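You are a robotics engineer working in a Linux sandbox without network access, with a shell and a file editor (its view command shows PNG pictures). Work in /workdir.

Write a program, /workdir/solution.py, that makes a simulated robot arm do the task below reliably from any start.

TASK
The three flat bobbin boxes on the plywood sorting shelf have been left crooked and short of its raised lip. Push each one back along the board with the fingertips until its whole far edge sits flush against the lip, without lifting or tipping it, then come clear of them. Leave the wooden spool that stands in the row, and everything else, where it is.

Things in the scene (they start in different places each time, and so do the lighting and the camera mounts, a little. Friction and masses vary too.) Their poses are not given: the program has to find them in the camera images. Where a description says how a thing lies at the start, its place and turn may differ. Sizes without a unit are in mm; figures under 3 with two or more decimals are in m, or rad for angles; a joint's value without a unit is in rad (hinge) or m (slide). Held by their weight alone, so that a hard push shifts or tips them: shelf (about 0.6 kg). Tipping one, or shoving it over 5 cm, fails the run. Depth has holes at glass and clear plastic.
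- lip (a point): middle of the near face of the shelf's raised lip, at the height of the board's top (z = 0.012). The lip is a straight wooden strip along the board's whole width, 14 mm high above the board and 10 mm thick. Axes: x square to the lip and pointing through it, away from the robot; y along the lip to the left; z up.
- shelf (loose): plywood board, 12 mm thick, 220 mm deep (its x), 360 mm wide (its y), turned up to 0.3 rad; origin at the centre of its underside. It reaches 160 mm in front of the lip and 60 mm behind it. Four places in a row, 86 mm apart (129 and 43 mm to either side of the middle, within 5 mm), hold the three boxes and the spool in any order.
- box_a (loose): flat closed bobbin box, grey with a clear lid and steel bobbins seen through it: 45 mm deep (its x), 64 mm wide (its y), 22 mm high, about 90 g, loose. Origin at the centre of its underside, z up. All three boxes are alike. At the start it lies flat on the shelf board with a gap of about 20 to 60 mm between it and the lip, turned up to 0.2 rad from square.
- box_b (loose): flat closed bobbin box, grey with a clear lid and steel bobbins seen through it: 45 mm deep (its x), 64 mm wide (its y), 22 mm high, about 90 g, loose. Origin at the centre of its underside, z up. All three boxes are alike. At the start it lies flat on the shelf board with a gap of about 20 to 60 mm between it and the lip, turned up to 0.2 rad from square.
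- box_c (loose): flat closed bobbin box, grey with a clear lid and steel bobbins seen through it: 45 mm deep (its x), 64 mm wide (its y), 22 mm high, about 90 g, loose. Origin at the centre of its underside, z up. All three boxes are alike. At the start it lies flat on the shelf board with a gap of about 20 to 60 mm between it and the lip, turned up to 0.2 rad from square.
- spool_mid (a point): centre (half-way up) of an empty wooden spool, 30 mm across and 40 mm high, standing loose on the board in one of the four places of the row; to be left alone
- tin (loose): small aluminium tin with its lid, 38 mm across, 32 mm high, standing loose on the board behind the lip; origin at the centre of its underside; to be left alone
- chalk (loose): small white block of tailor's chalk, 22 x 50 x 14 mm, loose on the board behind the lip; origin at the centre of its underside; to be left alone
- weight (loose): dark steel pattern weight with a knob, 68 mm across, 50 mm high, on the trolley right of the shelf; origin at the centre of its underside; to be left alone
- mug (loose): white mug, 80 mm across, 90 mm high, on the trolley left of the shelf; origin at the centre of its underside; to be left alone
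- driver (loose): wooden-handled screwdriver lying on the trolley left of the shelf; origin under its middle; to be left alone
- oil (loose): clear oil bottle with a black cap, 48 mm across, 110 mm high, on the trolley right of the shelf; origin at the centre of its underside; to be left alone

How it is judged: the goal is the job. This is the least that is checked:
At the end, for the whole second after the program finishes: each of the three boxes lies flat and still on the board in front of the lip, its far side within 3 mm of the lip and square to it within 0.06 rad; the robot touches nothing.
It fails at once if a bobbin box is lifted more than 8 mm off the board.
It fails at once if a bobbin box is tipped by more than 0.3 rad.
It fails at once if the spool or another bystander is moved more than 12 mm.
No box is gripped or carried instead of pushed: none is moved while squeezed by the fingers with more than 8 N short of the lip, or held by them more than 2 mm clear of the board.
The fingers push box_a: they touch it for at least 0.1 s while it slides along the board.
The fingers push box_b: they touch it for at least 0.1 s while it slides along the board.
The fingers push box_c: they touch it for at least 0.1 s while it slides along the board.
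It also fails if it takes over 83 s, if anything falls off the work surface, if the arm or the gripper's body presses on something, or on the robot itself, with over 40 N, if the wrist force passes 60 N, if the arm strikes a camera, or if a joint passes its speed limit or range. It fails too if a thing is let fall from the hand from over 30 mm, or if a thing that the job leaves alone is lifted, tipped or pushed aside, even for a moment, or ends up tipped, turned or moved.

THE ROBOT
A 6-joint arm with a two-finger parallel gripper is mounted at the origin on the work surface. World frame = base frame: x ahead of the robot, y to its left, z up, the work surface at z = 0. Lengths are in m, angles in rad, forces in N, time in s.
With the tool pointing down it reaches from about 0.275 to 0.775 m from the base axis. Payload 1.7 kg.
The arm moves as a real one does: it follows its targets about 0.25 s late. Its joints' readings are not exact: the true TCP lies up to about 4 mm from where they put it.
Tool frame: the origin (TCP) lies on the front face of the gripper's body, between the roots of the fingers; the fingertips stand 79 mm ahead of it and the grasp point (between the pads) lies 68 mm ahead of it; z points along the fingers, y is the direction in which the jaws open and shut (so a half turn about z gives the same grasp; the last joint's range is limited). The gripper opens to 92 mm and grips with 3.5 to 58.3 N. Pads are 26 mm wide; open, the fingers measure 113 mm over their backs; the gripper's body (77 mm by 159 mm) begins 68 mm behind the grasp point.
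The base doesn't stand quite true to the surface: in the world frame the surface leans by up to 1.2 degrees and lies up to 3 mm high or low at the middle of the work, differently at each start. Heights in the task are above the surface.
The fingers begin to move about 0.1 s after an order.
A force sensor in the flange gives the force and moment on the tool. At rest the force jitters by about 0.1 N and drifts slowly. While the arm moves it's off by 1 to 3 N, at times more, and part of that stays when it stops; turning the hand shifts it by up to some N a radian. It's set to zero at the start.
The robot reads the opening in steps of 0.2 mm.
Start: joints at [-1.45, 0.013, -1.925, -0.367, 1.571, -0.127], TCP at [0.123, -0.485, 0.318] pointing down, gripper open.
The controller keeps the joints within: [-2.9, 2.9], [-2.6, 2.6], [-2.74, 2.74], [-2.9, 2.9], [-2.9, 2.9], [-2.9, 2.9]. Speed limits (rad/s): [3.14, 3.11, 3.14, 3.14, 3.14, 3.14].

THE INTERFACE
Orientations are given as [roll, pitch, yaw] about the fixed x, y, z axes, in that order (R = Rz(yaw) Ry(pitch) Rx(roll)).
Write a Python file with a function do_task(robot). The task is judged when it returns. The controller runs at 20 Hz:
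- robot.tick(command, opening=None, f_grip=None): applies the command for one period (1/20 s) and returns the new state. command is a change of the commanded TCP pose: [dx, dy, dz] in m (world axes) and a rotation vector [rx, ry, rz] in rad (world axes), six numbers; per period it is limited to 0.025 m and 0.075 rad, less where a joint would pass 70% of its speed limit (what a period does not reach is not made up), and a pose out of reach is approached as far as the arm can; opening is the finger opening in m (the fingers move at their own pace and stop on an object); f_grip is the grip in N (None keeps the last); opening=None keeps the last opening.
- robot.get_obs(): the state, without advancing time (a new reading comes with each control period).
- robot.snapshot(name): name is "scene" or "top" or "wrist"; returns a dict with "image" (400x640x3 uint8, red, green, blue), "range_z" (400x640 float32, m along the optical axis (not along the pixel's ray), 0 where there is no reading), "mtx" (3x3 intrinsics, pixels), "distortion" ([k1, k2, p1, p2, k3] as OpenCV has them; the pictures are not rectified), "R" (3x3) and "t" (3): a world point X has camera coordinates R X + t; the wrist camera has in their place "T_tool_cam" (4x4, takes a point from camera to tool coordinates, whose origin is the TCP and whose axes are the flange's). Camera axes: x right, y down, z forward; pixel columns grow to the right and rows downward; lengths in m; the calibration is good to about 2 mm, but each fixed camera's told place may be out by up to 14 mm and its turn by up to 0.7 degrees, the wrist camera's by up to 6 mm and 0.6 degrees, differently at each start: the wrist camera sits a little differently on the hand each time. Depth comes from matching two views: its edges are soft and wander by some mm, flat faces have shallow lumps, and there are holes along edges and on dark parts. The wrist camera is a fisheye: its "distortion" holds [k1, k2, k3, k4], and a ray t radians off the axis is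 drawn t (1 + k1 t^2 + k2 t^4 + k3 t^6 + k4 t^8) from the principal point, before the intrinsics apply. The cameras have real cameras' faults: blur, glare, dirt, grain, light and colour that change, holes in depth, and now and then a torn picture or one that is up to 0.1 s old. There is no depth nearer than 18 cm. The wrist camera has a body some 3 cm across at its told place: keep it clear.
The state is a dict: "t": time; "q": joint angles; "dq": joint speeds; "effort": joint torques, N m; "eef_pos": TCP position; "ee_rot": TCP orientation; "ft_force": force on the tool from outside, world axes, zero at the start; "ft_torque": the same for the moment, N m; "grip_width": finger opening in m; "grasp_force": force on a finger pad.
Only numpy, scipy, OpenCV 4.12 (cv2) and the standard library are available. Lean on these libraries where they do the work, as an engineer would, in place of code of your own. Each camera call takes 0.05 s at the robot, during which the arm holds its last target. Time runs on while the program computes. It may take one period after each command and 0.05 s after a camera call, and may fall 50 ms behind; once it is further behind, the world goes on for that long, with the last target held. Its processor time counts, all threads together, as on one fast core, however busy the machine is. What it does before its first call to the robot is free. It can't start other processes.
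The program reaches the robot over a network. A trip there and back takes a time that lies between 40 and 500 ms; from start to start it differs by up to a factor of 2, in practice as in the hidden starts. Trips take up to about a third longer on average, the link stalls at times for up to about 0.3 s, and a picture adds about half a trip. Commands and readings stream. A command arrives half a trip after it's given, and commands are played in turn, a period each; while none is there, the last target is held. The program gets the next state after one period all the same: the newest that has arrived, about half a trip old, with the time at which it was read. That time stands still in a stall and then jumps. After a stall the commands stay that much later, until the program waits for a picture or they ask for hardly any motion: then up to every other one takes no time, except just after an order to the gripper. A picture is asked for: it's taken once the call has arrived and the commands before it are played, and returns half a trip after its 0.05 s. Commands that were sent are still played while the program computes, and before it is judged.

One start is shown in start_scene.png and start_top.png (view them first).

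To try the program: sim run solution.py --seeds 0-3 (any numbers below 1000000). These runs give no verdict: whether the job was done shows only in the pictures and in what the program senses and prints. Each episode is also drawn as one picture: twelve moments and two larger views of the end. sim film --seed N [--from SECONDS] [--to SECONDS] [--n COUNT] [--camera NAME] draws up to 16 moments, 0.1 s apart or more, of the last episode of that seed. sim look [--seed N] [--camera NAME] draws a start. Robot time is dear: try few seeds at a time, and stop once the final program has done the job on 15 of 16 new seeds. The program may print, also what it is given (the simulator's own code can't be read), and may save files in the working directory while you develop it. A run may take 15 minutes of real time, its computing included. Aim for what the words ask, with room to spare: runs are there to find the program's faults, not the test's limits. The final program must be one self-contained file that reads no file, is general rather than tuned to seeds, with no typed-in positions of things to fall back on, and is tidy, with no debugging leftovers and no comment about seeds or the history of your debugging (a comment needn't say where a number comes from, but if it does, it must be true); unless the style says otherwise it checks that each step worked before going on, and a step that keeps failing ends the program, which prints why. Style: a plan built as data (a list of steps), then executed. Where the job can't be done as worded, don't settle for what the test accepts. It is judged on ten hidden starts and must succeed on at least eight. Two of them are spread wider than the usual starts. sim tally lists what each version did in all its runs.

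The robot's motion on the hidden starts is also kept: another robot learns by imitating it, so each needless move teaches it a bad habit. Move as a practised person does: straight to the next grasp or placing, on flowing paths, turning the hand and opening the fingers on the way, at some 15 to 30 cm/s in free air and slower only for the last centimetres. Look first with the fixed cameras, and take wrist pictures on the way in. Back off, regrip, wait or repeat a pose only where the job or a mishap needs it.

View /workdir/start_scene.png

View /workdir/start_top.png

```bash
cd /workdir; ls -la; sim --help; sim run --help; sim look --help; sim film --help; nproc; python3 -V
```

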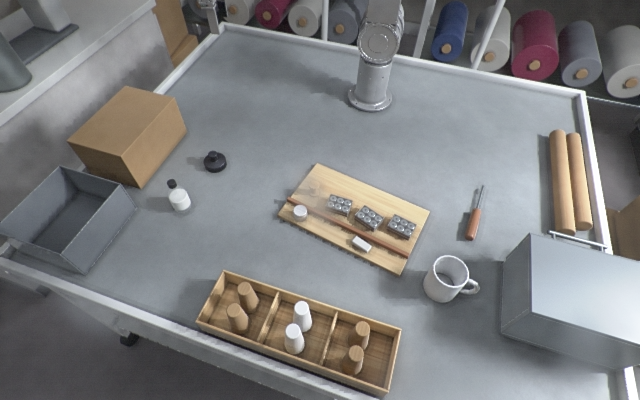

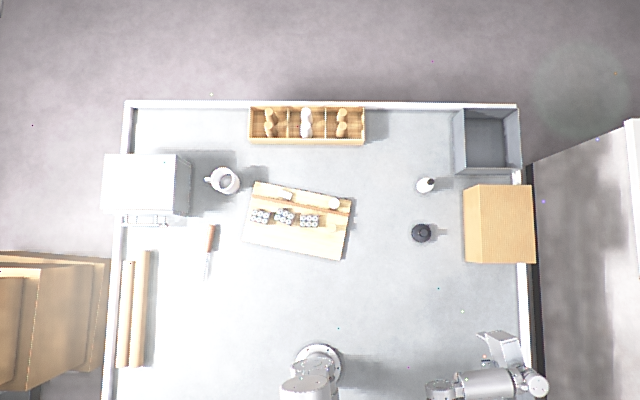

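```text
total 644
drwxr-xr-x  3 agent agent   4096 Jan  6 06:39 .
drwxr-xr-x 23 root  root    4096 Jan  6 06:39 ..
drwxr-xr-x  2 agent agent   4096 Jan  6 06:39 pics
-rw-r--r--  1 agent agent 347159 Jan  1  1970 start_scene.png
-rw-r--r--  1 agent agent 298512 Jan  1  1970 start_top.png
usage: sim [-h] {run,look,film,tally} ...

positional arguments:
  {run,look,film,tally}

options:
  -h, --help            show this help message and exit
usage: sim run [-h] [--seeds SEEDS] [--film] program

positional arguments:
  program

options:
  -h, --help     show this help message and exit
  --seeds SEEDS
  --film
usage: sim look [-h] [--seed SEED] [--camera CAMERA]

options:
  -h, --help       show this help message and exit
  --seed SEED
  --camera CAMERA
usage: sim film [-h] [--seed SEED] [--from START] [--to STOP] [--n N]
                [--camera CAMERA]

options:
  -h, --help       show this help message and exit
  --seed SEED
  --from START
  --to STOP
  --n N
  --camera CAMERA
4
Python 3.13.15
```

```bash
cd /workdir; mkdir -p data; cat > probe.py <<'E'
import numpy as np, pickle, time, os
def do_task(robot):
    o=robot.get_obs(); print(o)
    d={n:robot.snapshot(n) for n in ("scene","top","wrist")}
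    d['obs']=robot.get_obs()
    for n in ("scene","top","wrist"):
        print(n,{k:v for k,v in d[n].items() if k not in('image','range_z')})
    print(d['obs']['t'])
    k=len(os.listdir('data'))
    pickle.dump(d,open(f'data/s{k}.pkl','wb'))
E
sim run probe.py --seeds 0; ls data pics; sim look --seed 0 --camera wrist; sim tally
```

```text
seed 0: ran (2.36 s)
  peaks (forces smoothed over 0.04 s; joint_speed as a share of its limit): {'wrist_N': 0.02, 'joint_speed': 0.0}
  printed:
    {'t': 0.0, 'q': array([-1.44979986,  0.01329381, -1.92601362, -0.36720265,  1.57080052,
           -0.12680527]), 'dq': array([ 0.00133289, -0.0007599 , -0.00285314, -0.00040434, -0.00182344,
           -0.00012407]), 'effort': array([-1.81474055e-02, -1.32176859e+01,  1.31482346e+01, -3.22244784e+00,
           -1.05485198e-02,  1.83891543e-02]), 'eef_pos': array([ 0.12262417, -0.48455954,  0.31725307]), 'ee_rot': array([-3.14142302e+00,  1.29742225e-03, -1.32299448e+00]), 'ft_force': array([0., 0., 0.]), 'ft_torque': array([-6.67417568e-05, -9.39077840e-04,  5.68057952e-04]), 'grasp_force': 0.0, 'grip_width': 0.091876}
    scene {'mtx': array([[358.85833333,   0.        , 315.125     ],
           [  0.        , 358.8       , 203.75      ],
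           [  0.        ,   0.        ,   1.        ]]), 'distortion': array([-0.04981,  0.05189, -0.00034,  0.00079, -0.01515]), 'R': array([[-0.29693977,  0.95461504,  0.0231709 ],
           [ 0.79349645,  0.26017636, -0.55015602],
           [-0.53121573, -0.14497717, -0.83474036]]), 't': array([ 0.15643049, -0.40766097,  1.31397353])}
    top {'mtx': array([[363.08333333,   0.        , 323.55      ],
           [  0.        , 362.63333333, 200.54166667],
           [  0.        ,   0.        ,   1.        ]]), 'distortion': array([-0.05472,  0.05893, -0.00073,  0.0007 , -0.01938]), 'R': array([[-0.01302974, -0.99986427, -0.01008333],
           [-0.99400936,  0.01404651, -0.10838863],
           [ 0.10851556,  0.00861065, -0.99405746]]), 't': array([-0.00241982,  0.5732153 ,  1.25747078])}
    wrist {'mtx': array([[352.83333333,   0.        , 319.5       ],
           [  0.        , 353.72222222, 199.5       ],
           [  0.        ,   0.        ,   1.        ]]), 'distortion': array([ 0.36997,  1.08953, -2.08584,  0.91086]), 'T_tool_cam': array([[ 1.16550683e-03, -9.57464966e-01, -2.88547189e-01,
             8.21739780e-02],
           [ 9.99999315e-01,  1.14651194e-03,  2.34835129e-04,
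             2.37416046e-02],
           [ 1.05976387e-04, -2.88547265e-01,  9.57465647e-01,
            -8.28074547e-02],
           [ 0.00000000e+00,  0.00000000e+00,  0.00000000e+00,
             1.00000000e+00]])}
    0.9417
1 run
data:
s0.pkl

pics:
picture: /workdir/pics/look_1.png
version 1, probe.py: 1 runs, on seeds 0; peak wrist force 0 N, highest fall 0 mm, largest shift of a thing to be left alone 0 mm
The program as it stands hasn't run.
```

View /workdir/pics/look_1.png

```bash
cd /workdir; for s in 1 2 3 4 5 6; do sim look --seed $s --camera top;  sim look --seed $s --camera scene; done; python3 -c "
import cv2,numpy as np
im=[cv2.imread(f'pics/look_{i}.png') for i in range(2,14)]
print(im[0].shape)
cv2.imwrite('m.png',np.vstack([np.hstack(im[i:i+4]) for i in (0,4,8)]))
import pickle
d=pickle.load(open('data/s0.pkl','rb'))
rows=[]
for n in ('scene','top'):
    s=d[n];h,w=400,640
    uv=np.stack(np.meshgrid(np.arange(w),np.arange(h)),-1).reshape(-1,1,2).astype(float)
    xy=cv2.undistortPoints(uv,s['mtx'],s['distortion']).reshape(h,w,2)
    P=np.dstack([xy,np.ones((h,w))])*s['range_z'][...,None]
    X=(P-s['t'])@s['R']
    c=cv2.applyColorMap(np.clip((X[...,2]+.015)/.075*255,0,255).astype('u1'),cv2.COLORMAP_TURBO);c[s['range_z']==0]=0
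    rows.append(np.hstack([cv2.resize(a[100:320,180:500],None,fx=3,fy=3,interpolation=0) for a in (s['image'][...,::-1],c)]))
cv2.imwrite('d.png',np.vstack(rows))
"
```

View /workdir/m.png

View /workdir/d.png

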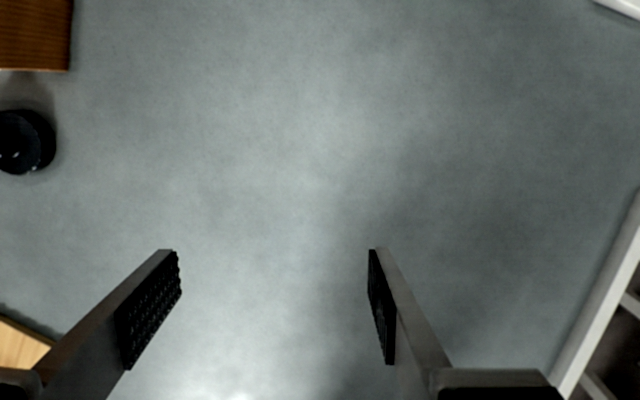

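```text
picture: /workdir/pics/look_2.png
picture: /workdir/pics/look_3.png
picture: /workdir/pics/look_4.png
picture: /workdir/pics/look_5.png
picture: /workdir/pics/look_6.png
picture: /workdir/pics/look_7.png
picture: /workdir/pics/look_8.png
picture: /workdir/pics/look_9.png
picture: /workdir/pics/look_10.png
picture: /workdir/pics/look_11.png
picture: /workdir/pics/look_12.png
picture: /workdir/pics/look_13.png
(400, 640, 3)
```

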